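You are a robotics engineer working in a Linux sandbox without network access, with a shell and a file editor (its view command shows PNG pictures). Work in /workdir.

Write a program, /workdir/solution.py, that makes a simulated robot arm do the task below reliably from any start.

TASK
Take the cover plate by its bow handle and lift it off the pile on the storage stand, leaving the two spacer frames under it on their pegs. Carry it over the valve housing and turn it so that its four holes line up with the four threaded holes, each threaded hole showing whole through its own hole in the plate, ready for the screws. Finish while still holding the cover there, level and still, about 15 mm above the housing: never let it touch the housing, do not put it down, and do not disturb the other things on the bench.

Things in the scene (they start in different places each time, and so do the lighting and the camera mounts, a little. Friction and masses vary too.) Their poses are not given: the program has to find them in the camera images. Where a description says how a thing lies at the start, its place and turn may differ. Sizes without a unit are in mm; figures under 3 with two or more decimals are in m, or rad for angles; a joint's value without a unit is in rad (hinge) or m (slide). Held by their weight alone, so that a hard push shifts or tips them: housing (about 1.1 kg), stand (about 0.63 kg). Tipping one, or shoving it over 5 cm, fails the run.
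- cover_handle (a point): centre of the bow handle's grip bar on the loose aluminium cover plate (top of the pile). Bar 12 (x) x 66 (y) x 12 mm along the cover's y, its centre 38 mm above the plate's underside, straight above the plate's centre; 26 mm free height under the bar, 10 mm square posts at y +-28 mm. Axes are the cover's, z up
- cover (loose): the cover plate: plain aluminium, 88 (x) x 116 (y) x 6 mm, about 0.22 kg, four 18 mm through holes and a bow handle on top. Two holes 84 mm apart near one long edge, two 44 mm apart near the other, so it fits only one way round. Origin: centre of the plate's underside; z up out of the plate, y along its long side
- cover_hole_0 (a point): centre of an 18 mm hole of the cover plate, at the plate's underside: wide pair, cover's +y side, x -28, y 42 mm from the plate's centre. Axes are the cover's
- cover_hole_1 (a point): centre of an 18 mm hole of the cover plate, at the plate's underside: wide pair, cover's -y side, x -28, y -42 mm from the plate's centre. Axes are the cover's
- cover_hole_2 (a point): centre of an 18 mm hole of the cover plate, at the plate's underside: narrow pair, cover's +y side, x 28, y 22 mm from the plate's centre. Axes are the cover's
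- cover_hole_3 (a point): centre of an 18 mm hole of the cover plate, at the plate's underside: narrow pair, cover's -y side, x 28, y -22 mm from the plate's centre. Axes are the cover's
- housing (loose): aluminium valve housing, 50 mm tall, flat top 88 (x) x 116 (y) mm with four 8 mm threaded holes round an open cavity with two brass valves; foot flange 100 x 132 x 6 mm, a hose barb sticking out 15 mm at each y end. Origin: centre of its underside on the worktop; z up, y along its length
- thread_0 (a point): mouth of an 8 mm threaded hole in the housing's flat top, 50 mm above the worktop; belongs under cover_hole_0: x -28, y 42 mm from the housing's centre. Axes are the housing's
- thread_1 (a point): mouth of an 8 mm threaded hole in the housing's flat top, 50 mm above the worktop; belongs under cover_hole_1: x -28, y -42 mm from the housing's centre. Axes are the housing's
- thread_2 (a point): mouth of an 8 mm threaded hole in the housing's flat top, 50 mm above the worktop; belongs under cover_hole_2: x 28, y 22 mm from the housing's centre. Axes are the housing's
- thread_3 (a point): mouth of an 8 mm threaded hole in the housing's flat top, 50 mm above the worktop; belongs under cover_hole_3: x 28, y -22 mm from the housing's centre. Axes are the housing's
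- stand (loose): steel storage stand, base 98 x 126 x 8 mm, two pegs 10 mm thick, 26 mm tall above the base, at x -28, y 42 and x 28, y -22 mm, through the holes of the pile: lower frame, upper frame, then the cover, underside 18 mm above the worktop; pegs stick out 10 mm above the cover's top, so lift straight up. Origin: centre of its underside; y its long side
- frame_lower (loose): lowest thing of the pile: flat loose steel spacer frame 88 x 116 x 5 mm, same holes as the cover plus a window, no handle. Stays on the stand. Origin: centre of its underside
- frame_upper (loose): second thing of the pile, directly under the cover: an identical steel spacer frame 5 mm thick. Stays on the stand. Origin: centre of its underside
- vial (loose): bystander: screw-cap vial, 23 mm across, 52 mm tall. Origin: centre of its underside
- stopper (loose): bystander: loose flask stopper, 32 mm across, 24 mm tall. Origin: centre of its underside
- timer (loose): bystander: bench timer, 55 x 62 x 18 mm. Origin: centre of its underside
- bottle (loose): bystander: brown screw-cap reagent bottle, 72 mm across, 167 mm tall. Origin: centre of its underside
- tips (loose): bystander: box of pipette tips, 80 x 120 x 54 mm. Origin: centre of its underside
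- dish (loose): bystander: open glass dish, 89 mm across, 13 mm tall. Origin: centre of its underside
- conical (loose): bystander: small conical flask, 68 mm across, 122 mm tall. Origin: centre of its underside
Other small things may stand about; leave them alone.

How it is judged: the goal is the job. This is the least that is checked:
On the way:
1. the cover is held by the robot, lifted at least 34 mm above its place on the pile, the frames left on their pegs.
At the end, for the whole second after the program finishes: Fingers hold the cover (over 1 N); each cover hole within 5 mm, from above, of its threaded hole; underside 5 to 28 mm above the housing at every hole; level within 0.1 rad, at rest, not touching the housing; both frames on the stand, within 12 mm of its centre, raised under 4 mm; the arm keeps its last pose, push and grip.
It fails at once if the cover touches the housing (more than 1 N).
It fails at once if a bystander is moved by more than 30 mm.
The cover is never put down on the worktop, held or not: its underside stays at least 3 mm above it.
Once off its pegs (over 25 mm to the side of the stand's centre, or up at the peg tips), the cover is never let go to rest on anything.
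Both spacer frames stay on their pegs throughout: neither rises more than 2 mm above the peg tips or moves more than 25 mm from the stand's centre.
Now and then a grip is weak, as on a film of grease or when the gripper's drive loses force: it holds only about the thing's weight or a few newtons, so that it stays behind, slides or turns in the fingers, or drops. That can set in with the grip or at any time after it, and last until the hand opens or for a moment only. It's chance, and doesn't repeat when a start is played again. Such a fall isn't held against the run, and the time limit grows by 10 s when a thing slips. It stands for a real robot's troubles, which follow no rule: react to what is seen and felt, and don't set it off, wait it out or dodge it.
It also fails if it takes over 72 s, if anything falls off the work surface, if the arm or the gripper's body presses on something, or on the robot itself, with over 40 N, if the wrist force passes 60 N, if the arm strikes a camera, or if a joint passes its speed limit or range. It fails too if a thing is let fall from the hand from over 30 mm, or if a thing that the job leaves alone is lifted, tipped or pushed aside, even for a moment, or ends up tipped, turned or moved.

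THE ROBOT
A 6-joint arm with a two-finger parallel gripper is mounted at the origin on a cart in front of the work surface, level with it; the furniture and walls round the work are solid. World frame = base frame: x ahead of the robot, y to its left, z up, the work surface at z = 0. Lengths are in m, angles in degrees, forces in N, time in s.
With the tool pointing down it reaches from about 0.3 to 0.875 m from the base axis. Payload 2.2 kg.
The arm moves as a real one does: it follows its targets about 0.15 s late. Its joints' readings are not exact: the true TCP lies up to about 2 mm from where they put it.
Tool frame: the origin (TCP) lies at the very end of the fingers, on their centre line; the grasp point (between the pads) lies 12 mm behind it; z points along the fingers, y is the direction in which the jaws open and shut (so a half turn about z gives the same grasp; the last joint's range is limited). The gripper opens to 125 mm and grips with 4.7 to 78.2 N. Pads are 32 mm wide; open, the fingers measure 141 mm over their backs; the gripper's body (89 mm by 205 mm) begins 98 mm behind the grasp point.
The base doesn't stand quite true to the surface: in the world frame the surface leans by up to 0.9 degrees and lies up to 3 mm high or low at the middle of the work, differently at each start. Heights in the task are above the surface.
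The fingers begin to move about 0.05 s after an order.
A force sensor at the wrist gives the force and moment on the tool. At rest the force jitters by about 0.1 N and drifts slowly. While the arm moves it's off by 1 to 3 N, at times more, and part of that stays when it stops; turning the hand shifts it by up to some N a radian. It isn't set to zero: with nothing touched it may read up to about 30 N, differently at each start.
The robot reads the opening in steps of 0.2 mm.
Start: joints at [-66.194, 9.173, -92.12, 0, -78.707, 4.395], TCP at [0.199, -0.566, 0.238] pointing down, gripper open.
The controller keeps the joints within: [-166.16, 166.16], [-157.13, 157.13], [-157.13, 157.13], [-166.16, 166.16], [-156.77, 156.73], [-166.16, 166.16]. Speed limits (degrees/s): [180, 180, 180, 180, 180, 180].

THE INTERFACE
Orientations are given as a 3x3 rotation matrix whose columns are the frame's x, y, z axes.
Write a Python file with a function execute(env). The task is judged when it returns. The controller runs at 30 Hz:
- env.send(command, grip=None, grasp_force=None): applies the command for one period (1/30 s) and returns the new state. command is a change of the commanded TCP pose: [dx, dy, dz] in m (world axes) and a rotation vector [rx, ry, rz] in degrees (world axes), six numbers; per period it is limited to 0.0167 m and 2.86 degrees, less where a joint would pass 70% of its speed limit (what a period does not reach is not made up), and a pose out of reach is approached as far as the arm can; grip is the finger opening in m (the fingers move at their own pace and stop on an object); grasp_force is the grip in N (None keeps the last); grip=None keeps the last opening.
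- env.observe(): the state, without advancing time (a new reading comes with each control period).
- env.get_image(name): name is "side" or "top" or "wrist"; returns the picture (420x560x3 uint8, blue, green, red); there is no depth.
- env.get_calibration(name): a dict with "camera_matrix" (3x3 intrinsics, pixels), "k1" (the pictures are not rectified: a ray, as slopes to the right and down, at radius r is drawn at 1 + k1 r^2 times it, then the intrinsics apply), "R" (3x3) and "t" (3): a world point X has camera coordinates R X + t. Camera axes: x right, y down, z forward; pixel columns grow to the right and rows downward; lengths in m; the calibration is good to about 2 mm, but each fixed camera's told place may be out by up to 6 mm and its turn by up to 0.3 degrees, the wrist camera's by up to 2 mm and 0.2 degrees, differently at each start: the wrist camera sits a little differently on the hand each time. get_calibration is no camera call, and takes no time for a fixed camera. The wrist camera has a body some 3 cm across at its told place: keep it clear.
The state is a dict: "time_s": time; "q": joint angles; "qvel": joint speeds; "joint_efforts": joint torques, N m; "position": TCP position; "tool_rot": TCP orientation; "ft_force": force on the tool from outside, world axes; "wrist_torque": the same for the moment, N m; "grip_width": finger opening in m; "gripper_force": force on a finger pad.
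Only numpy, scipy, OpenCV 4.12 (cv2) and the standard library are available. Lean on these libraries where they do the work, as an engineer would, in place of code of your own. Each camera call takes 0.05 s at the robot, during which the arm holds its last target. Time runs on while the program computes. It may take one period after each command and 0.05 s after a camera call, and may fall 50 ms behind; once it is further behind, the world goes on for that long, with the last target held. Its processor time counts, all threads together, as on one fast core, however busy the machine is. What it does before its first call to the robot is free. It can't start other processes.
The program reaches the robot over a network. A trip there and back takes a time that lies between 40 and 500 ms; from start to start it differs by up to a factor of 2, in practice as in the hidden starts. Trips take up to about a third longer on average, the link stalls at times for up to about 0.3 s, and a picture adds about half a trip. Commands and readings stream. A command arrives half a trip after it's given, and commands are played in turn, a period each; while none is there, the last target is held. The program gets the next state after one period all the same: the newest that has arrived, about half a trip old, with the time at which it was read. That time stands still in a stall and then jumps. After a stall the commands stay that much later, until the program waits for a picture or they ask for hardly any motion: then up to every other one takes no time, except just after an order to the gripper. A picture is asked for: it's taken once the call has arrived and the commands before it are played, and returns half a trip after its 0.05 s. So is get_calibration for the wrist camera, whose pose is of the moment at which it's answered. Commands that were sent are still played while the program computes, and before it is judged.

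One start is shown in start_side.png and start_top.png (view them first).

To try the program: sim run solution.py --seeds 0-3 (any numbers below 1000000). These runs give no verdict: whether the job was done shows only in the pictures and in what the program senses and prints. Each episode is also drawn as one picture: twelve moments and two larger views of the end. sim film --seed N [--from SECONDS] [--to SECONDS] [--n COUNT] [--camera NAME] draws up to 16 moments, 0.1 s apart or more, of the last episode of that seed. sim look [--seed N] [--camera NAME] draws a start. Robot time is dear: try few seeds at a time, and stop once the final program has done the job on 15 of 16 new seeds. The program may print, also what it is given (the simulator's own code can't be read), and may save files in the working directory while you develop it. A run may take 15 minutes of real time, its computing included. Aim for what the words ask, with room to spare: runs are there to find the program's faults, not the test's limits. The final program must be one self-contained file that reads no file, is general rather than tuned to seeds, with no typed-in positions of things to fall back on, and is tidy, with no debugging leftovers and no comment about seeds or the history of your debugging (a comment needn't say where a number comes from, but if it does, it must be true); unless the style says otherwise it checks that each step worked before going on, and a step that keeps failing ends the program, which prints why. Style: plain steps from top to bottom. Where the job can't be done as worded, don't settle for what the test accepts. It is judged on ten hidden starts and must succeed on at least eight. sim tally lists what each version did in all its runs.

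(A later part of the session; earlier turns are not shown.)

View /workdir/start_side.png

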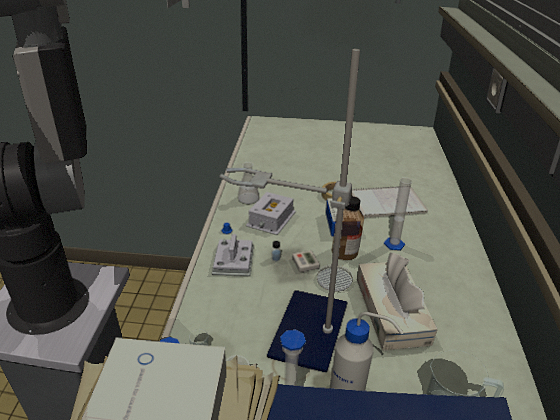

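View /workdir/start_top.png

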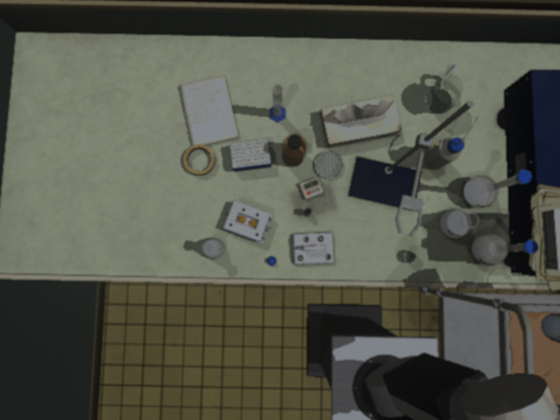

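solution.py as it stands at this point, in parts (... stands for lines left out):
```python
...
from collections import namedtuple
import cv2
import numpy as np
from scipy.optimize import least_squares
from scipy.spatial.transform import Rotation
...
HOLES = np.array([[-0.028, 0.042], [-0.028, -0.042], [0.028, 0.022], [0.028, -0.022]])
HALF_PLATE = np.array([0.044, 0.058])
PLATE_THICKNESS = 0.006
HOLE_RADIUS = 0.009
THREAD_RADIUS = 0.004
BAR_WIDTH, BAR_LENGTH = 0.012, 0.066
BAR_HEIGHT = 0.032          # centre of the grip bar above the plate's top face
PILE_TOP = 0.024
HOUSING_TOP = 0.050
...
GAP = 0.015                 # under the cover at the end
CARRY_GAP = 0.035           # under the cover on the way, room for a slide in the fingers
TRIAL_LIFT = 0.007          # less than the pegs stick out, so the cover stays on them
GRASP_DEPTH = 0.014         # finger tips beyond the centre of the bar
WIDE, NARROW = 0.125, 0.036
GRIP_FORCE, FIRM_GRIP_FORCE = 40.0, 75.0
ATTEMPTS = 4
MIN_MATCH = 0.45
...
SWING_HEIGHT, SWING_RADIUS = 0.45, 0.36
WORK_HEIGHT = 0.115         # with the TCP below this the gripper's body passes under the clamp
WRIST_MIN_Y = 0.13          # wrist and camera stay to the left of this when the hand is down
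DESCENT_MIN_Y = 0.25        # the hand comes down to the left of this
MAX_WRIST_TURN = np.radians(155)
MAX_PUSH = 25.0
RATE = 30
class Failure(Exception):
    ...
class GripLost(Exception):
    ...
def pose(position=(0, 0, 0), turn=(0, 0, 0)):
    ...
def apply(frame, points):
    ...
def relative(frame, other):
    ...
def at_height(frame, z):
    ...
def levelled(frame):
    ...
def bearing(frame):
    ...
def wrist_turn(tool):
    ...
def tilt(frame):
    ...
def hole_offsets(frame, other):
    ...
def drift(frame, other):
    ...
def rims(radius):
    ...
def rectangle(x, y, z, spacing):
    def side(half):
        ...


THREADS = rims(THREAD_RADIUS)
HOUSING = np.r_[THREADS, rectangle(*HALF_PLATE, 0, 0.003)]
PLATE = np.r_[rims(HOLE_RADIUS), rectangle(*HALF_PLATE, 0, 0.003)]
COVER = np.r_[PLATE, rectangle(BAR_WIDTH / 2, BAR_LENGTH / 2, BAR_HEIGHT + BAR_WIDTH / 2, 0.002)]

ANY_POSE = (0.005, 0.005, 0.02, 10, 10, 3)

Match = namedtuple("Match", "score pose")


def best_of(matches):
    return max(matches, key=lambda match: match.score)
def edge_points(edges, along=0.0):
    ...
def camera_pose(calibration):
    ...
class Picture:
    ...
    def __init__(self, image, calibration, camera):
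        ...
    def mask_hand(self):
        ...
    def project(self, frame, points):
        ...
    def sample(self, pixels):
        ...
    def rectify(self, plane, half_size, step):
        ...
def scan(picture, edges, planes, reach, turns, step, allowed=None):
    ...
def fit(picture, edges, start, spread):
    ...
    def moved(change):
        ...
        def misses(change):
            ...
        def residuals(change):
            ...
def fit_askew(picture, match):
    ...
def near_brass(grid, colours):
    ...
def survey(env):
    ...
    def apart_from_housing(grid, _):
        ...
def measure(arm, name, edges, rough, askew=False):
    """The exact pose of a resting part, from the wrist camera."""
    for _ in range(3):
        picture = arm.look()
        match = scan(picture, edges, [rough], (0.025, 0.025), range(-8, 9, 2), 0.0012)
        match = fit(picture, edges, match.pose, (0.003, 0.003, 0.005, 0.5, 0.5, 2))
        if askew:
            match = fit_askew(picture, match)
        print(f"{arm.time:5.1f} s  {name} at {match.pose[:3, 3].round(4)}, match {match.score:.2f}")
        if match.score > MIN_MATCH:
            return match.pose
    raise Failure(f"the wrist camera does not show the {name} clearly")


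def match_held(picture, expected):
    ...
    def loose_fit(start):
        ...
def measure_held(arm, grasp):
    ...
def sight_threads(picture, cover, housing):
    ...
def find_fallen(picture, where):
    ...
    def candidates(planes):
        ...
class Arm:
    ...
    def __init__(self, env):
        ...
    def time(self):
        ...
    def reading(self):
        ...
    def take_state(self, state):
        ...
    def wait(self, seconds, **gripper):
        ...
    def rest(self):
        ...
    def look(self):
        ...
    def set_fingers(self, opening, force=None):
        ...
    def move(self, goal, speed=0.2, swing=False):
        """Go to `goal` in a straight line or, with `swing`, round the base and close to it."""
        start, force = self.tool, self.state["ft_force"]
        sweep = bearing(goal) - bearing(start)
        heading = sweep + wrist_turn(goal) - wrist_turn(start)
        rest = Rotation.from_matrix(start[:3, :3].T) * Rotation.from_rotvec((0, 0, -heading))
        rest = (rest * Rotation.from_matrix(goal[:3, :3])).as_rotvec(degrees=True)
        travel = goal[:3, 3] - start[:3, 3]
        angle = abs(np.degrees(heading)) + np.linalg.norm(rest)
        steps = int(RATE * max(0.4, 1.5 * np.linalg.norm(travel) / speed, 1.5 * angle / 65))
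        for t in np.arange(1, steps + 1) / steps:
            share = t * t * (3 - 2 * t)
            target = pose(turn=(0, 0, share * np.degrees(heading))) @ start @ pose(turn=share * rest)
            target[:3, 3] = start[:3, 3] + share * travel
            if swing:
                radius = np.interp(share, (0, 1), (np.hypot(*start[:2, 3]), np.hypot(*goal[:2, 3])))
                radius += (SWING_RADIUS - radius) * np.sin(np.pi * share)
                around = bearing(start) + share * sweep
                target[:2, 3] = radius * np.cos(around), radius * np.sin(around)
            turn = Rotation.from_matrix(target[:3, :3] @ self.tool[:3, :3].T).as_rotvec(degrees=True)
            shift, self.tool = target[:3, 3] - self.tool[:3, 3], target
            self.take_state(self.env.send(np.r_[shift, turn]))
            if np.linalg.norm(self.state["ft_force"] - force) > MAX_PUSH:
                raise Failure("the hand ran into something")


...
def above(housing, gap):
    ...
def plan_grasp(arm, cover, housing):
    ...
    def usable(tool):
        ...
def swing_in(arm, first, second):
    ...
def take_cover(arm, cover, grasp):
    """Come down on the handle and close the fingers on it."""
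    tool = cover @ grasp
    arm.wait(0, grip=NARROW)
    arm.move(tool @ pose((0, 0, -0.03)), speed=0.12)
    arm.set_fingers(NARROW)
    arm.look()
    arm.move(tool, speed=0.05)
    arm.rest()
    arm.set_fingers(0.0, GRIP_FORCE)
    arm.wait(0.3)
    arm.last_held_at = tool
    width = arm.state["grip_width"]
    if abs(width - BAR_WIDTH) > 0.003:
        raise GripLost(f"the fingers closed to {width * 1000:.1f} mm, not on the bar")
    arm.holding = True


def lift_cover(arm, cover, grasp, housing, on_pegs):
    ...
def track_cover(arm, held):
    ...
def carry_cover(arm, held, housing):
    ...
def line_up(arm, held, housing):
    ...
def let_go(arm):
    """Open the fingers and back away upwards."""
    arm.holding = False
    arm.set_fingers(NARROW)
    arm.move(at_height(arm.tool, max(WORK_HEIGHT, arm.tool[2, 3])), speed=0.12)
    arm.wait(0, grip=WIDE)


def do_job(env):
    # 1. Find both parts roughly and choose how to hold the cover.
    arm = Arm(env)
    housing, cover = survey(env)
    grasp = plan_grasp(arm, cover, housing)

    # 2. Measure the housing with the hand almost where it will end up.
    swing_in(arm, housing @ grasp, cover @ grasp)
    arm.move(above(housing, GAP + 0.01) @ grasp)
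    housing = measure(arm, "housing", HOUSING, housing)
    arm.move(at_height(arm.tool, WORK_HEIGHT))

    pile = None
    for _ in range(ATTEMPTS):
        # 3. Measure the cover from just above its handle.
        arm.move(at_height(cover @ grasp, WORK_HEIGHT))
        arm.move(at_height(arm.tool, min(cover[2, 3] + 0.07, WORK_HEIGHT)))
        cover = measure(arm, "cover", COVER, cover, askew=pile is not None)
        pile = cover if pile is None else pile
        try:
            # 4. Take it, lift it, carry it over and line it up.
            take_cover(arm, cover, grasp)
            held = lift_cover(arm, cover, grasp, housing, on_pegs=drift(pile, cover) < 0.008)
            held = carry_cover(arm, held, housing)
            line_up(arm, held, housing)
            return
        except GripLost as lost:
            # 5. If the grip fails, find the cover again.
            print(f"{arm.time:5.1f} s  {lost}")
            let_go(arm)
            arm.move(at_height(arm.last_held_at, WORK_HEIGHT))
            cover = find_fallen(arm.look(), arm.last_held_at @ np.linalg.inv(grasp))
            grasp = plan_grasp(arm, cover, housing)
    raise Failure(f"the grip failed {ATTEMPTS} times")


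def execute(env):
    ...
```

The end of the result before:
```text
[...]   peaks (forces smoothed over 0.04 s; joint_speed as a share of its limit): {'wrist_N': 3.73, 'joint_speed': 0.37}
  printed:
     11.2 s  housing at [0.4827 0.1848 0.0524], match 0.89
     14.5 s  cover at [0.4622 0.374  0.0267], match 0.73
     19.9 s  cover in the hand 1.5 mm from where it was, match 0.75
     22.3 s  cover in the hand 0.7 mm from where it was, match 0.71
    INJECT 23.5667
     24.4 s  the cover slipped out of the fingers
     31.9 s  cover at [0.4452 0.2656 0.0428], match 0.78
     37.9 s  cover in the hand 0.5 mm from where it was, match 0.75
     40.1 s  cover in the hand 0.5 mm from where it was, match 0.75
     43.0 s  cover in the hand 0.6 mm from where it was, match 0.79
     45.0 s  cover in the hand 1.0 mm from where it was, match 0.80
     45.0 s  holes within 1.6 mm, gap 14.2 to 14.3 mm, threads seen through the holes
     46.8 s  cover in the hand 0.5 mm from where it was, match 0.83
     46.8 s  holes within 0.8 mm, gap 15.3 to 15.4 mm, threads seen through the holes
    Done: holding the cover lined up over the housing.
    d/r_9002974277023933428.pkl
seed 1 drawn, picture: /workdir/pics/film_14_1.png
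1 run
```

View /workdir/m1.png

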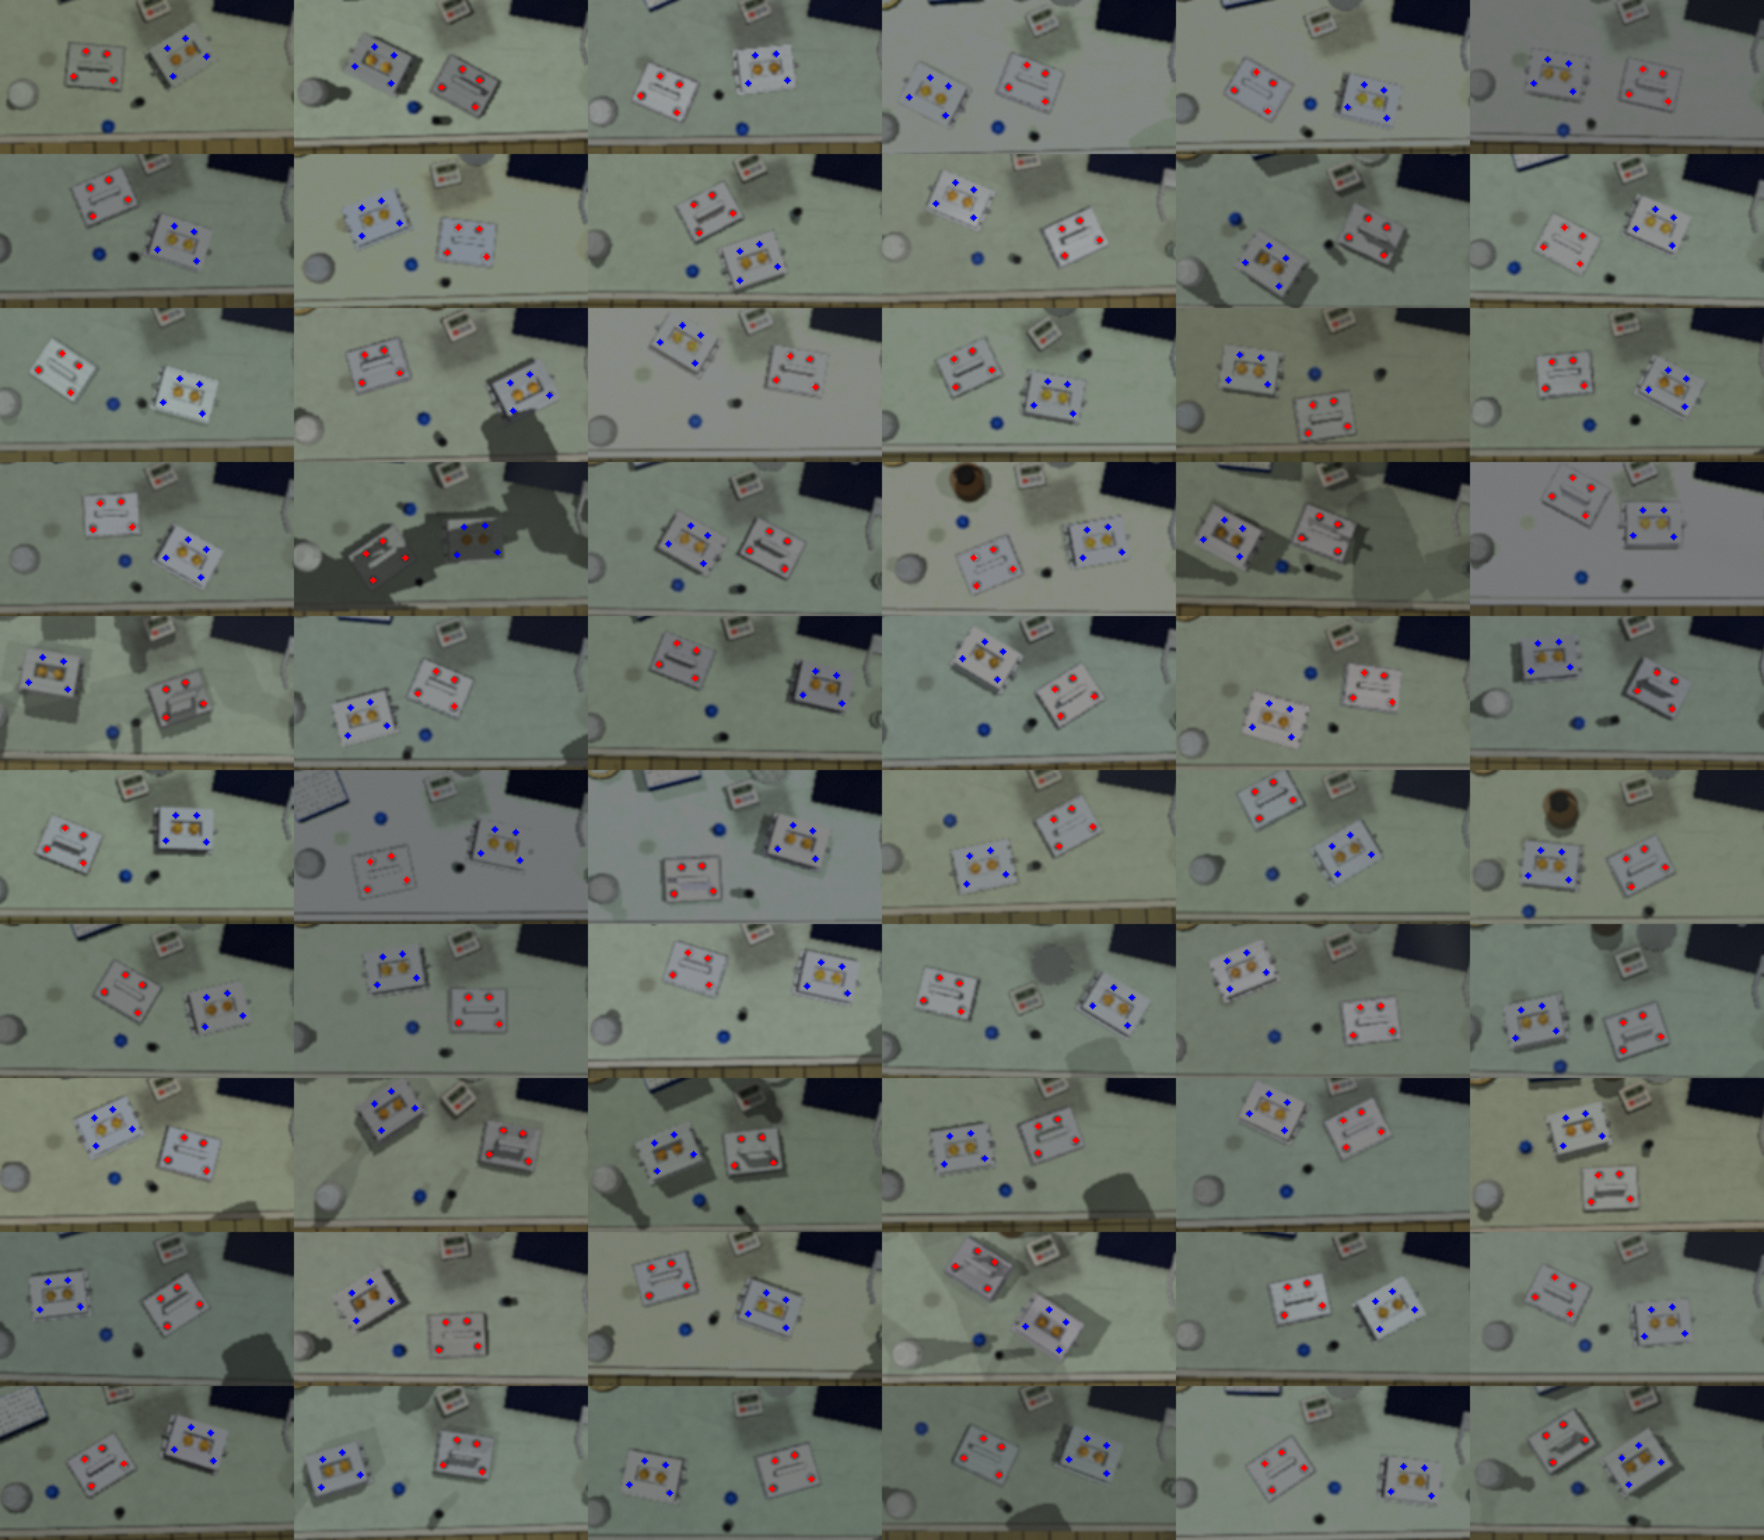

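```bash
cd /workdir; python3 - <<'E'
s=open('solution.py').read()
s=s.replace('''    """The exact pose of a resting part, from the wrist camera."""
''','''    """The exact pose of a resting part from the wrist camera, and which way round it lies."""
    turns = [half + turn for half in (0, 180) for turn in range(-8, 9, 2)]
''').replace("(0.025, 0.025), range(-8, 9, 2), 0.0012","(0.025, 0.025), turns, 0.0012")
s=s.replace("""        pile = cover if pile is None else pile
""","""        pile = cover if pile is None else pile
        grasp = plan_grasp(arm, cover, housing)
""")
s=s.replace("""    arm.set_fingers(NARROW)
    arm.look()
""","""    arm.set_fingers(NARROW)
    arm.look()  # waits for the arm and reads where it really is, so the last stretch lands true
""")
s=s.replace("ANY_POSE = (0.005, 0.005, 0.02, 10, 10, 3)","ANY_POSE = (0.005, 0.005, 0.02, 10, 10, 3)  # spread for a cover that has fallen")
s=s.replace("""        rest = Rotation.from_matrix(start[:3, :3].T) * Rotation.from_rotvec((0, 0, -heading))
        rest = (rest * Rotation.from_matrix(goal[:3, :3])).as_rotvec(degrees=True)
""","""        tipping = relative(pose(turn=(0, 0, heading)) @ start, goal)[:3, :3]
        tipping = Rotation.from_matrix(tipping).as_rotvec(degrees=True)
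""").replace("heading = sweep + wrist_turn(goal) - wrist_turn(start)","heading = np.degrees(sweep + wrist_turn(goal) - wrist_turn(start))")
s=s.replace("abs(np.degrees(heading)) + np.linalg.norm(rest)","abs(heading) + np.linalg.norm(tipping)").replace("share * np.degrees(heading))) @ start @ pose(turn=share * rest)","share * heading)) @ start @ pose(turn=share * tipping)")
open('solution.py','w').write(s)
E
cat solution.py; python3 -m pyflakes solution.py; awk 'length>110' solution.py; sim run solution.py --seeds 20; sim run solution.py --seeds 32
```

```text
"""Lift the cover off its stand and hold it lined up 15 mm above the valve housing.

The top camera finds both parts roughly. The wrist camera then measures the housing, the cover
on the pile and the cover in the fingers from nearly the same viewpoint, so that its mounting
error cancels. Poses are 4x4 matrices, in m; a part's frame lies at the centre of its top face.
"""
from collections import namedtuple

import cv2
import numpy as np
from scipy.optimize import least_squares
from scipy.spatial.transform import Rotation

# The parts
HOLES = np.array([[-0.028, 0.042], [-0.028, -0.042], [0.028, 0.022], [0.028, -0.022]])
HALF_PLATE = np.array([0.044, 0.058])
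PLATE_THICKNESS = 0.006
HOLE_RADIUS = 0.009
THREAD_RADIUS = 0.004
BAR_WIDTH, BAR_LENGTH = 0.012, 0.066
BAR_HEIGHT = 0.032          # centre of the grip bar above the plate's top face
PILE_TOP = 0.024
HOUSING_TOP = 0.050

# The job
GAP = 0.015                 # under the cover at the end
CARRY_GAP = 0.035           # under the cover on the way, room for a slide in the fingers
TRIAL_LIFT = 0.007          # less than the pegs stick out, so the cover stays on them
GRASP_DEPTH = 0.014         # finger tips beyond the centre of the bar
WIDE, NARROW = 0.125, 0.036
GRIP_FORCE, FIRM_GRIP_FORCE = 40.0, 75.0
ATTEMPTS = 4
MIN_MATCH = 0.45

# Limits of the cell: a retort clamp overhangs the right of the work at the height of the wrist
SWING_HEIGHT, SWING_RADIUS = 0.45, 0.36
WORK_HEIGHT = 0.115         # with the TCP below this the gripper's body passes under the clamp
WRIST_MIN_Y = 0.13          # wrist and camera stay to the left of this when the hand is down
DESCENT_MIN_Y = 0.25        # the hand comes down to the left of this
MAX_WRIST_TURN = np.radians(155)
MAX_PUSH = 25.0
RATE = 30


class Failure(Exception):
    """A step cannot be done; the program ends."""


class GripLost(Exception):
    """The cover is not in the fingers and has to be taken again."""


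# ---------------------------------------------------------------- geometry

def pose(position=(0, 0, 0), turn=(0, 0, 0)):
    """A pose from a position and a rotation vector in degrees."""
    matrix = np.eye(4)
    matrix[:3, :3] = Rotation.from_rotvec(turn, degrees=True).as_matrix()
    matrix[:3, 3] = position
    return matrix


def apply(frame, points):
    return points @ frame[:3, :3].T + frame[:3, 3]


def relative(frame, other):
    """`other` as seen from `frame`."""
    return np.linalg.inv(frame) @ other


def at_height(frame, z):
    return pose((0, 0, z - frame[2, 3])) @ frame


def levelled(frame):
    return pose(frame[:3, 3], (0, 0, np.degrees(np.arctan2(frame[1, 0], frame[0, 0]))))


def bearing(frame):
    return np.arctan2(frame[1, 3], frame[0, 3])


def wrist_turn(tool):
    """Heading of the tool's x axis relative to the arm: about the last joint's angle."""
    return np.angle((tool[0, 0] + 1j * tool[1, 0]) * np.exp(-1j * bearing(tool)))


def tilt(frame):
    return np.degrees(np.arccos(np.clip(frame[2, 2], -1, 1)))


def hole_offsets(frame, other):
    """Where the four holes of `other` lie from those of `frame`, in the axes of `frame`."""
    holes = np.c_[HOLES, np.zeros(4)]
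    return apply(relative(frame, other), holes) - holes


def drift(frame, other):
    return np.linalg.norm(hole_offsets(frame, other), axis=1).max()


# ---------------------------------------------------------------- vision

# A shape is a list of edge points: rows of x, y, z and the edge's direction in the x-y plane.

def rims(radius):
    angles = np.linspace(0, 2 * np.pi, 32, endpoint=False)
    return np.array([(x + radius * np.cos(a), y + radius * np.sin(a), 0, a + np.pi / 2)
                     for x, y in HOLES for a in angles])


def rectangle(x, y, z, spacing):
    def side(half):
        return np.linspace(-0.9 * half, 0.9 * half, round(1.8 * half / spacing) + 1)

    return np.array([(sign * x, v, z, np.pi / 2) for sign in (-1, 1) for v in side(y)]
                    + [(u, sign * y, z, 0) for sign in (-1, 1) for u in side(x)])


THREADS = rims(THREAD_RADIUS)
HOUSING = np.r_[THREADS, rectangle(*HALF_PLATE, 0, 0.003)]
PLATE = np.r_[rims(HOLE_RADIUS), rectangle(*HALF_PLATE, 0, 0.003)]
COVER = np.r_[PLATE, rectangle(BAR_WIDTH / 2, BAR_LENGTH / 2, BAR_HEIGHT + BAR_WIDTH / 2, 0.002)]

ANY_POSE = (0.005, 0.005, 0.02, 10, 10, 3)  # spread for a cover that has fallen

Match = namedtuple("Match", "score pose")


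def best_of(matches):
    return max(matches, key=lambda match: match.score)


def edge_points(edges, along=0.0):
    direction = edges[:, 3]
    return edges[:, :3] + along * np.c_[np.cos(direction), np.sin(direction), np.zeros(len(edges))]


def camera_pose(calibration):
    world_in_camera = np.eye(4)
    world_in_camera[:3, :3], world_in_camera[:3, 3] = calibration["R"], calibration["t"]
    return np.linalg.inv(world_in_camera)


class Picture:
    """An image with the lens and the pose of the camera that took it."""

    def __init__(self, image, calibration, camera):
        self.image = image.astype(np.float32)
        self.matrix, self.k1 = np.array(calibration["camera_matrix"]), calibration["k1"]
        self.camera = camera
        self.free = np.ones(image.shape[:2], np.float32)

    def mask_hand(self):
        """Leave out the black hand: the dark region that reaches the lower border."""
        value = self.image.max(axis=2)
        dark = value < 0.3 * np.percentile(value, 80)
        _, labels = cv2.connectedComponents(dark.astype(np.uint8))
        hand = dark & np.isin(labels, labels[-1])
        self.free = 1 - cv2.dilate(hand.astype(np.float32), np.ones((7, 7)))

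    def project(self, frame, points):
        seen = apply(relative(self.camera, frame), points)
        ray = seen[..., :2] / seen[..., 2:]
        square = np.minimum((ray ** 2).sum(axis=-1, keepdims=True), 2.0)
        return ray * (1 + self.k1 * square) * np.diag(self.matrix)[:2] + self.matrix[:2, 2]

    def sample(self, pixels):
        """Colours at a grid of pixel positions, and whether each shows the scene."""
        pixels = pixels.astype(np.float32)
        return (cv2.remap(self.image, pixels, None, cv2.INTER_CUBIC, borderMode=cv2.BORDER_REPLICATE),
                cv2.remap(self.free, pixels, None, cv2.INTER_NEAREST))

    def rectify(self, plane, half_size, step):
        """The picture as it falls on a plane: grid points, colours and mask."""
        nx, ny = np.ceil(np.array(half_size) / step).astype(int)
        x, y = np.meshgrid(np.arange(-nx, nx + 1) * step, np.arange(-ny, ny + 1) * step)
        grid = np.dstack([x, y, np.zeros_like(x)])
        return grid, *self.sample(self.project(plane, grid))


def scan(picture, edges, planes, reach, turns, step, allowed=None):
    """Find a part by the directions of its edges, on any of `planes`, within `reach` of their origin.

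    `allowed(grid, colours)` may narrow the places down. The score is 1 for a perfect match.
    """
    edges = edges[edges[:, 2] == 0]
    border = int(np.linalg.norm(HALF_PLATE) / step) + 1
    templates = []
    for turn in turns:
        cells = np.rint(apply(pose(turn=(0, 0, turn)), edge_points(edges)) / step).astype(int) + border
        doubled = 2 * (edges[:, 3] + np.radians(turn + 90))
        template = np.zeros((2 * border + 1, 2 * border + 1, 2), np.float32)
        np.add.at(template, (cells[:, 1], cells[:, 0]), np.c_[np.cos(doubled), np.sin(doubled)])
        templates.append(template / len(edges))

    best = Match(-1.0, None)
    inner = np.s_[border:-border, border:-border]
    for plane in planes:
        grid, colours, free = picture.rectify(plane, np.array(reach) + border * step, step)
        gx, gy = cv2.Sobel(colours, -1, 1, 0) / 8, cv2.Sobel(colours, -1, 0, 1) / 8
        weight = free / ((gx * gx + gy * gy).sum(axis=2) + 7.0)
        field = np.dstack([(gx * gx - gy * gy).sum(axis=2) * weight, (2 * gx * gy).sum(axis=2) * weight])
        mask = None if allowed is None else allowed(apply(plane, grid), colours)[inner].astype(np.uint8)
        for turn, template in zip(turns, templates):
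            _, score, _, (i, j) = cv2.minMaxLoc(cv2.matchTemplate(field, template, cv2.TM_CCORR), mask)
            if score > best.score:
                best = Match(score, plane @ pose(grid[inner][j, i], (0, 0, turn)))
    return best


def fit(picture, edges, start, spread):
    """Refine a pose until the part's edges lie on edges in the picture.

    `spread` is how far `start` is trusted: three lengths and three angles in its own axes.
    The score is about the share of the visible edge points that lie on an edge.
    """
    points, ahead = edge_points(edges), edge_points(edges, 0.001)
    rows = np.arange(len(points))

    def moved(change):
        return start @ pose(*np.split(change * spread, 2))

    change = np.zeros(6)
    for reach in (4.0, 3.0, 2.0, 1.5):
        pixels = picture.project(moved(change), points)
        normals = (picture.project(moved(change), ahead) - pixels)[:, ::-1] * (1, -1)
        normals /= np.linalg.norm(normals, axis=1, keepdims=True)
        offsets = np.arange(-reach - 0.75, reach + 0.8, 0.25)
        colours, free = picture.sample(pixels[:, None] + offsets[:, None] * normals[:, None])
        slope = np.linalg.norm(colours[:, 4:] - colours[:, :-4], axis=2)
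        centre, offsets = slope[:, 1:-1], offsets[3:-3]
        peaks = (centre >= slope[:, :-2]) & (centre > slope[:, 2:]) & (centre > 4)
        merit = peaks * np.sqrt(centre) * np.exp(-(offsets / reach) ** 2)
        choice = merit.argmax(axis=1)
        visible = free[:, free.shape[1] // 2] > 0
        found = visible & peaks[rows, choice]
        targets = pixels + offsets[choice, None] * normals

        def misses(change):
            return ((picture.project(moved(change), points) - targets) * normals).sum(axis=1)[found]

        def residuals(change):
            miss = misses(change)
            return np.r_[np.sign(miss) * np.sqrt(np.log1p((miss / 0.5) ** 2)) / 2, change]

        change = least_squares(residuals, change, method="lm", x_scale=1.0, ftol=1e-4).x
    hits = np.exp(-(misses(change) / 0.8) ** 2).sum()
    return Match(hits / max(visible.sum(), len(points) / 2), moved(change))


def fit_askew(picture, match):
    """Fit a cover that may lie at any tilt, starting from tilts all round to escape false fits."""
    for angle in (10, 5, 3):
        turns = [(0, 0, 0), (angle, 0, 0), (-angle, 0, 0), (0, angle, 0), (0, -angle, 0)]
        match = best_of(fit(picture, COVER, match.pose @ pose(turn=turn), ANY_POSE) for turn in turns)
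    return match


def near_brass(grid, colours):
    """The places on a rectified picture that have the brass valves close by."""
    blue, _, red = np.moveaxis(colours, 2, 0)
    brass = (red > 1.6 * blue + 10).astype(np.uint8)
    size = int(0.04 / np.linalg.norm(grid[0, 1] - grid[0, 0]))
    return cv2.dilate(brass, np.ones((size, size))) > 0


def survey(env):
    """Rough poses of the housing and the cover, anywhere in the arm's reach on the bench."""
    calibration = env.get_calibration("top")

    def apart_from_housing(grid, _):
        return np.linalg.norm(grid - housing.pose[:3, 3], axis=2) > 0.085

    for _ in range(3):
        picture = Picture(env.get_image("top"), calibration, camera_pose(calibration))
        search = dict(reach=(0.28, 0.7), turns=range(0, 360, 5), step=0.003)
        housing = scan(picture, HOUSING, [pose((0.58, 0, HOUSING_TOP))], allowed=near_brass, **search)
        cover = scan(picture, COVER, [pose((0.58, 0, PILE_TOP))], allowed=apart_from_housing, **search)
        if min(housing.score, cover.score) > 0.45:
            return housing.pose, cover.pose
    raise Failure("the top camera does not show both the housing and the cover")


def measure(arm, name, edges, rough, askew=False):
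    """The exact pose of a resting part from the wrist camera, and which way round it lies."""
    turns = [half + turn for half in (0, 180) for turn in range(-8, 9, 2)]
    for _ in range(3):
        picture = arm.look()
        match = scan(picture, edges, [rough], (0.025, 0.025), turns, 0.0012)
        match = fit(picture, edges, match.pose, (0.003, 0.003, 0.005, 0.5, 0.5, 2))
        if askew:
            match = fit_askew(picture, match)
        print(f"{arm.time:5.1f} s  {name} at {match.pose[:3, 3].round(4)}, match {match.score:.2f}")
        if match.score > MIN_MATCH:
            return match.pose
    raise Failure(f"the wrist camera does not show the {name} clearly")


def match_held(picture, expected):
    """The held cover: where it is expected, unless a slip explains the picture clearly better.

    Between flat pads the cover can only slide in their plane and swing about the jaw axis.
    """
    def loose_fit(start):
        return fit(picture, COVER, start, (0.002, 0.01, 0.01, 15, 0.3, 0.5))

    firm = fit(picture, COVER, expected, (0.002, 0.0015, 0.0015, 0.5, 0.5, 0.7))
    planes = [expected @ pose((0, 0, BAR_HEIGHT - sag), (swing, 0, 0)) @ pose((0, 0, -BAR_HEIGHT))
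              for sag in (0, 0.005, 0.01, 0.015, 0.02) for swing in range(-24, 25, 6)]
    scanned = scan(picture, COVER, planes, (0.004, 0.02), [0], 0.0015)
    slipped = best_of(loose_fit(match.pose) for match in (firm, scanned))
    # A hole's lower rim can pass for its upper one, so try again from either side of that tilt.
    slipped = best_of(loose_fit(slipped.pose @ pose(turn=(swing, 0, 0))) for swing in (-10, -5, 0, 5, 10))
    return slipped if slipped.score > firm.score + 0.04 else firm


def measure_held(arm, grasp):
    """The tool's pose in the frame of the held cover, and the picture it was measured in."""
    for _ in range(3):
        picture = arm.look()
        expected = arm.tool @ np.linalg.inv(grasp)
        match = match_held(picture, expected)
        print(f"{arm.time:5.1f} s  cover in the hand {drift(expected, match.pose) * 1000:.1f} mm "
              f"from where it was, match {match.score:.2f}")
        if match.score > MIN_MATCH:
            return relative(match.pose, arm.tool), picture
    raise Failure("the wrist camera does not show the held cover clearly")


def sight_threads(picture, cover, housing):
    """Correct the housing's pose by the threads that show through the cover's holes, if enough do."""
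    eye = relative(cover, picture.camera)[:3, 3]
    points = apply(relative(cover, housing), edge_points(THREADS))
    holes = np.repeat(HOLES, len(THREADS) // 4, axis=0)
    showing = np.ones(len(THREADS), bool)
    for z in (0, -PLATE_THICKNESS):
        crossing = points + (eye - points) * (z - points[:, 2:]) / (eye[2] - points[:, 2:])
        showing &= np.linalg.norm(crossing[:, :2] - holes, axis=1) < HOLE_RADIUS - 0.001
    if showing.sum() < 24:
        return None
    match = fit(picture, THREADS[showing], housing, (0.002, 0.002, 0.0002, 0.05, 0.05, 0.5))
    return match.pose if match.score > 0.55 else None


def find_fallen(picture, where):
    """The rough pose of a cover that fell near `where`: flat on something, or leaning on it."""
    heights = (PLATE_THICKNESS, PILE_TOP, 0.04, HOUSING_TOP + PLATE_THICKNESS)
    leans = [(angle * np.cos(a), angle * np.sin(a), 0)
             for angle in (14, 28) for a in np.radians(range(0, 360, 45))]

    def candidates(planes):
        for plane in planes:
            match = scan(picture, COVER, [plane], (0.07, 0.07), range(-48, 49, 4), 0.002)
            yield fit(picture, COVER, match.pose, ANY_POSE)

    best = fit_askew(picture, best_of(candidates(at_height(levelled(where), z) for z in heights)))
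    if best.score < 0.7 or tilt(best.pose) > 5:
        leaning = best_of(candidates(at_height(levelled(where), 0.035) @ pose(turn=lean) for lean in leans))
        best = best_of((best, fit_askew(picture, leaning)))
    if best.score < MIN_MATCH or tilt(best.pose) > 40:
        raise Failure("the fallen cover is not to be seen lying handle up")
    return best.pose


# ---------------------------------------------------------------- the arm

class Arm:
    """Smooth moves and wrist pictures. `tool` is the TCP pose last ordered or, at rest, read."""

    def __init__(self, env):
        self.env = env
        self.holding = False
        self.last_held_at = None
        self.rest()
        self.lens = env.get_calibration("wrist")
        self.state = env.observe()
        self.tool = self.reading()
        self.camera_mount = relative(self.tool, camera_pose(self.lens))

    @property
    def time(self):
        return self.state["time_s"]

    def reading(self):
        tool = pose(self.state["position"])
        tool[:3, :3] = self.state["tool_rot"]
        return tool

    def take_state(self, state):
        """Keep a new state, and with it watch that the bar is still between the fingers."""
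        self.state = state
        if self.holding:
            if state["grip_width"] < BAR_WIDTH / 2:
                raise GripLost("the cover slipped out of the fingers")
            if state["gripper_force"] > 0.5:
                self.last_held_at = self.reading()

    def wait(self, seconds, **gripper):
        for _ in range(max(1, round(seconds * RATE))):
            self.take_state(self.env.send(np.zeros(6), **gripper))

    def rest(self):
        self.wait(0.4)

    def look(self):
        """A wrist picture, taken once all commands are played and the arm stands still."""
        for _ in range(5):
            self.rest()
            image = self.env.get_image("wrist")
            self.take_state(self.env.observe())
            if np.abs(self.state["qvel"]).max() < 1.0:
                self.tool = self.reading()
                picture = Picture(image, self.lens, self.tool @ self.camera_mount)
                picture.mask_hand()
                return picture
        raise Failure("the arm does not come to rest")

    def set_fingers(self, opening, force=None):
        """Open or close, and return the width at which the fingers stop."""
        self.wait(0.1, grip=opening, grasp_force=force)
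        deadline = self.time + 3.0
        while self.time < deadline:
            self.wait(0)
            width = self.state["grip_width"]
            if abs(width - opening) < 0.002 or (opening < width and self.state["gripper_force"] > 2):
                break
        return self.state["grip_width"]

    def move(self, goal, speed=0.2, swing=False):
        """Go to `goal` in a straight line or, with `swing`, round the base and close to it."""
        start, force = self.tool, self.state["ft_force"]
        sweep = bearing(goal) - bearing(start)
        heading = np.degrees(sweep + wrist_turn(goal) - wrist_turn(start))
        tipping = relative(pose(turn=(0, 0, heading)) @ start, goal)[:3, :3]
        tipping = Rotation.from_matrix(tipping).as_rotvec(degrees=True)
        travel = goal[:3, 3] - start[:3, 3]
        angle = abs(heading) + np.linalg.norm(tipping)
        steps = int(RATE * max(0.4, 1.5 * np.linalg.norm(travel) / speed, 1.5 * angle / 65))
        for t in np.arange(1, steps + 1) / steps:
            share = t * t * (3 - 2 * t)
            target = pose(turn=(0, 0, share * heading)) @ start @ pose(turn=share * tipping)
            target[:3, 3] = start[:3, 3] + share * travel
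            if swing:
                radius = np.interp(share, (0, 1), (np.hypot(*start[:2, 3]), np.hypot(*goal[:2, 3])))
                radius += (SWING_RADIUS - radius) * np.sin(np.pi * share)
                around = bearing(start) + share * sweep
                target[:2, 3] = radius * np.cos(around), radius * np.sin(around)
            turn = Rotation.from_matrix(target[:3, :3] @ self.tool[:3, :3].T).as_rotvec(degrees=True)
            shift, self.tool = target[:3, 3] - self.tool[:3, 3], target
            self.take_state(self.env.send(np.r_[shift, turn]))
            if np.linalg.norm(self.state["ft_force"] - force) > MAX_PUSH:
                raise Failure("the hand ran into something")


# ---------------------------------------------------------------- the steps

def above(housing, gap):
    """The cover's pose when it is lined up with `gap` under it."""
    return housing @ pose((0, 0, gap + PLATE_THICKNESS))


def plan_grasp(arm, cover, housing):
    """The tool's pose in the cover's frame: across the bar, leaning only if the clamp needs it."""
    def usable(tool):
        wrist_y = apply(tool, np.array([[0, 0, -0.25], arm.camera_mount[:3, 3]]))[:, 1]
        return wrist_y.min() > WRIST_MIN_Y and abs(wrist_turn(tool)) < MAX_WRIST_TURN

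    for lean in sorted(range(-30, 31, 2), key=abs):
        for side in (90, -90):
            grasp = (pose((0, 0, BAR_HEIGHT), (180 - lean, 0, 0))
                     @ pose((0, 0, GRASP_DEPTH), (0, 0, -side)))
            if usable(cover @ grasp) and usable(above(housing, GAP) @ grasp):
                return grasp
    raise Failure("no grasp suits both the cover's place and the housing's")


def swing_in(arm, first, second):
    """Rise, swing round over the clutter, and come down between two tool poses."""
    raised = at_height(arm.tool, SWING_HEIGHT)
    raised[:2, 3] *= 0.88
    between = first.copy()
    between[:2, 3] = (first[:2, 3] + second[:2, 3]) / 2
    between[1, 3] = max(between[1, 3], DESCENT_MIN_Y)
    arm.move(raised, speed=0.3)
    arm.move(at_height(between, SWING_HEIGHT), speed=0.35, swing=True)
    arm.move(at_height(between, WORK_HEIGHT), speed=0.3)


def take_cover(arm, cover, grasp):
    """Come down on the handle and close the fingers on it."""
    tool = cover @ grasp
    arm.wait(0, grip=NARROW)
    arm.move(tool @ pose((0, 0, -0.03)), speed=0.12)
    arm.set_fingers(NARROW)
    arm.look()  # waits for the arm and reads where it really is, so the last stretch lands true
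    arm.move(tool, speed=0.05)
    arm.rest()
    arm.set_fingers(0.0, GRIP_FORCE)
    arm.wait(0.3)
    arm.last_held_at = tool
    width = arm.state["grip_width"]
    if abs(width - BAR_WIDTH) > 0.003:
        raise GripLost(f"the fingers closed to {width * 1000:.1f} mm, not on the bar")
    arm.holding = True


def lift_cover(arm, cover, grasp, housing, on_pegs):
    """Lift a little, see that the cover came along, then lift it clear. Returns the grasp as seen."""
    arm.move(pose(cover[:3, 2] * TRIAL_LIFT) @ arm.tool, speed=0.025)
    held, _ = measure_held(arm, grasp)
    risen = (arm.tool @ np.linalg.inv(held))[2, 3] - cover[2, 3]
    if risen < TRIAL_LIFT - 0.003 and on_pegs:
        arm.move(pose((0, 0, -max(risen, 0))) @ arm.tool, speed=0.025)
        raise GripLost("the cover stayed behind")
    rise = above(housing, CARRY_GAP)[2, 3] - (arm.tool @ np.linalg.inv(held))[2, 3]
    arm.move(pose((0, 0, rise)) @ arm.tool, speed=0.08)
    return held


def track_cover(arm, held):
    """Measure the held cover again, and grip harder if it has moved in the fingers."""
    now, picture = measure_held(arm, held)
    moved = drift(np.linalg.inv(held), np.linalg.inv(now))
    if moved > 0.003:
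        arm.wait(0, grip=0.0, grasp_force=FIRM_GRIP_FORCE)
    return now, moved <= 0.003, picture


def carry_cover(arm, held, housing):
    """Take the cover to its place high over the housing. Returns the grasp as seen there."""
    held, _, _ = track_cover(arm, held)
    goal, cover = above(housing, CARRY_GAP), arm.tool @ np.linalg.inv(held)
    level = at_height(levelled(cover), goal[2, 3])
    if drift(level, cover) > 0.004:
        arm.move(level @ held, speed=0.08)
    arm.move(goal @ held, speed=0.18)
    held, _, _ = track_cover(arm, held)
    return held


def line_up(arm, held, housing):
    """Lower the cover to its gap and correct it until it is seen lined up, level and steady."""
    for _ in range(6):
        arm.move(above(housing, GAP) @ held, speed=0.04)
        held, steady, picture = track_cover(arm, held)
        cover = arm.tool @ np.linalg.inv(held)
        sighted = sight_threads(picture, cover, housing)
        if sighted is not None:
            housing = sighted
        offsets = hole_offsets(above(housing, GAP), cover)
        aside, gaps = np.linalg.norm(offsets[:, :2], axis=1).max(), GAP + offsets[:, 2]
        print(f"{arm.time:5.1f} s  holes within {aside * 1000:.1f} mm, "
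              f"gap {gaps.min() * 1000:.1f} to {gaps.max() * 1000:.1f} mm, "
              f"threads {'not seen' if sighted is None else 'seen through the holes'}")
        if steady and aside < 0.0012 and abs(gaps - GAP).max() < 0.0025:
            arm.wait(0.1)
            return
    raise Failure("the cover does not settle over the threads")


def let_go(arm):
    """Open the fingers and back away upwards."""
    arm.holding = False
    arm.set_fingers(NARROW)
    arm.move(at_height(arm.tool, max(WORK_HEIGHT, arm.tool[2, 3])), speed=0.12)
    arm.wait(0, grip=WIDE)


def do_job(env):
    # 1. Find both parts roughly and choose how to hold the cover.
    arm = Arm(env)
    housing, cover = survey(env)
    grasp = plan_grasp(arm, cover, housing)

    # 2. Measure the housing with the hand almost where it will end up.
    swing_in(arm, housing @ grasp, cover @ grasp)
    arm.move(above(housing, GAP + 0.01) @ grasp)
    housing = measure(arm, "housing", HOUSING, housing)
    arm.move(at_height(arm.tool, WORK_HEIGHT))

    pile = None
    for _ in range(ATTEMPTS):
        # 3. Measure the cover from just above its handle.
        arm.move(at_height(cover @ grasp, WORK_HEIGHT))
        arm.move(at_height(arm.tool, min(cover[2, 3] + 0.07, WORK_HEIGHT)))
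        cover = measure(arm, "cover", COVER, cover, askew=pile is not None)
        pile = cover if pile is None else pile
        grasp = plan_grasp(arm, cover, housing)
        try:
            # 4. Take it, lift it, carry it over and line it up.
            take_cover(arm, cover, grasp)
            held = lift_cover(arm, cover, grasp, housing, on_pegs=drift(pile, cover) < 0.008)
            held = carry_cover(arm, held, housing)
            line_up(arm, held, housing)
            return
        except GripLost as lost:
            # 5. If the grip fails, find the cover again.
            print(f"{arm.time:5.1f} s  {lost}")
            let_go(arm)
            arm.move(at_height(arm.last_held_at, WORK_HEIGHT))
            cover = find_fallen(arm.look(), arm.last_held_at @ np.linalg.inv(grasp))
            grasp = plan_grasp(arm, cover, housing)
    raise Failure(f"the grip failed {ATTEMPTS} times")


def execute(env):
    try:
        do_job(env)
        print("Done: holding the cover lined up over the housing.")
    except Failure as failure:
        print(f"Stopped: {failure}.")
seed 20: ran (31.4 s, 2.08 s of it while the program computed)
  peaks (forces smoothed over 0.04 s; joint_speed as a share of its limit): {'wrist_N': 3.01, 'joint_speed': 0.23}
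  printed:
     10.9 s  housing at [0.4493 0.1861 0.0536], match 0.79
     14.6 s  cover at [0.4141 0.3878 0.0261], match 0.73
     21.0 s  cover in the hand 1.1 mm from where it was, match 0.72
     23.6 s  cover in the hand 0.4 mm from where it was, match 0.70
     26.8 s  cover in the hand 0.4 mm from where it was, match 0.71
     29.2 s  cover in the hand 0.4 mm from where it was, match 0.71
     29.2 s  holes within 1.0 mm, gap 14.7 to 14.7 mm, threads seen through the holes
    Done: holding the cover lined up over the housing.
seed 20 drawn, picture: /workdir/pics/film_15_20.png
1 run
seed 32: ran (29.27 s, 2.16 s of it while the program computed)
  peaks (forces smoothed over 0.04 s; joint_speed as a share of its limit): {'wrist_N': 3.67, 'joint_speed': 0.24}
  printed:
     10.1 s  housing at [0.4644 0.1306 0.0531], match 0.74
     13.8 s  cover at [0.4072 0.3842 0.0263], match 0.68
     19.3 s  cover in the hand 1.0 mm from where it was, match 0.75
     21.7 s  cover in the hand 0.3 mm from where it was, match 0.68
     25.0 s  cover in the hand 0.4 mm from where it was, match 0.72
     27.0 s  cover in the hand 0.3 mm from where it was, match 0.73
     27.0 s  holes within 0.4 mm, gap 15.4 to 15.5 mm, threads seen through the holes
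    Done: holding the cover lined up over the housing.
seed 32 drawn, picture: /workdir/pics/film_16_32.png
1 run
```

```bash
cd /workdir; python3 - <<'E'
s=open('solution.py').read()
s=s.replace('"""Open or close, and return the width at which the fingers stop."""','"""Open or close, and wait until the fingers get there or stop on something."""')
s=s.replace('''                break
        return self.state["grip_width"]
''','''                break
''')
s=s.replace("""so that its mounting
error cancels. Poses are 4x4 matrices, in m; a part's frame lies at the centre of its top face.""","""so that its mounting
error largely cancels. Poses are 4x4 matrices, in m; a part's frame is centred on its top face.""")
s=s.replace("""PLATE = np.r_[rims(HOLE_RADIUS), rectangle(*HALF_PLATE, 0, 0.003)]
COVER = np.r_[PLATE, rectangle(""","""COVER = np.r_[rims(HOLE_RADIUS), rectangle(*HALF_PLATE, 0, 0.003),
              rectangle(""")
open('solution.py','w').write(s)
E
sim run solution.py --seeds 1000-1003
```

```text
seed 1000: ran (29.14 s, 2.05 s of it while the program computed)
  peaks (forces smoothed over 0.04 s; joint_speed as a share of its limit): {'wrist_N': 2.62, 'joint_speed': 0.24}
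  printed:
     10.2 s  housing at [0.4528 0.2027 0.051 ], match 0.82
     13.4 s  cover at [0.4894 0.3883 0.0232], match 0.74
     19.2 s  cover in the hand 1.4 mm from where it was, match 0.75
     21.6 s  cover in the hand 0.3 mm from where it was, match 0.72
     24.9 s  cover in the hand 0.5 mm from where it was, match 0.78
     27.0 s  cover in the hand 0.2 mm from where it was, match 0.78
     27.0 s  holes within 1.0 mm, gap 15.3 to 15.5 mm, threads seen through the holes
    Done: holding the cover lined up over the housing.
seed 1001: ran (30.29 s, 2.85 s of it while the program computed)
  peaks (forces smoothed over 0.04 s; joint_speed as a share of its limit): {'wrist_N': 3.45, 'joint_speed': 0.22}
  printed:
     10.9 s  housing at [0.4928 0.3951 0.051 ], match 0.83
     14.2 s  cover at [0.4437 0.1856 0.026 ], match 0.73
     19.2 s  cover in the hand 2.7 mm from where it was, match 0.79
     21.8 s  cover in the hand 2.0 mm from where it was, match 0.72
     24.8 s  cover in the hand 0.5 mm from where it was, match 0.73
     26.7 s  cover in the hand 1.2 mm from where it was, match 0.76
     26.7 s  holes within 1.4 mm, gap 15.6 to 16.2 mm, threads seen through the holes
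     28.3 s  cover in the hand 0.8 mm from where it was, match 0.71
     28.3 s  holes within 0.6 mm, gap 15.1 to 15.6 mm, threads seen through the holes
    Done: holding the cover lined up over the housing.
seed 1002: ran (31.87 s, 3.12 s of it while the program computed)
  peaks (forces smoothed over 0.04 s; joint_speed as a share of its limit): {'wrist_N': 3.88, 'joint_speed': 0.23}
  printed:
     10.7 s  housing at [0.4893 0.1564 0.0566], match 0.81
     14.2 s  cover at [0.3945 0.3441 0.028 ], match 0.82
     19.9 s  cover in the hand 1.5 mm from where it was, match 0.80
     22.4 s  cover in the hand 0.4 mm from where it was, match 0.74
     25.6 s  cover in the hand 2.0 mm from where it was, match 0.74
     27.7 s  cover in the hand 3.3 mm from where it was, match 0.79
     28.2 s  holes within 1.5 mm, gap 14.2 to 18.4 mm, threads seen through the holes
     29.7 s  cover in the hand 1.6 mm from where it was, match 0.79
     29.7 s  holes within 0.8 mm, gap 13.3 to 14.9 mm, threads seen through the holes
    Done: holding the cover lined up over the housing.
seed 1003: ran (29.02 s, 2.71 s of it while the program computed)
  peaks (forces smoothed over 0.04 s; joint_speed as a share of its limit): {'wrist_N': 3.44, 'joint_speed': 0.23}
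  printed:
     10.9 s  housing at [0.4861 0.4631 0.0531], match 0.80
     14.1 s  cover at [0.4411 0.2725 0.0242], match 0.68
     19.5 s  cover in the hand 1.0 mm from where it was, match 0.78
     21.9 s  cover in the hand 1.4 mm from where it was, match 0.78
     24.8 s  cover in the hand 0.6 mm from where it was, match 0.78
     26.8 s  cover in the hand 0.6 mm from where it was, match 0.73
     26.8 s  holes within 0.8 mm, gap 15.2 to 15.6 mm, threads seen through the holes
    Done: holding the cover lined up over the housing.
seed 1000 drawn, picture: /workdir/pics/film_20_1000.png
seed 1001 drawn, picture: /workdir/pics/film_20_1001.png
seed 1002 drawn, picture: /workdir/pics/film_20_1002.png
seed 1003 drawn, picture: /workdir/pics/film_20_1003.png
4 run
```

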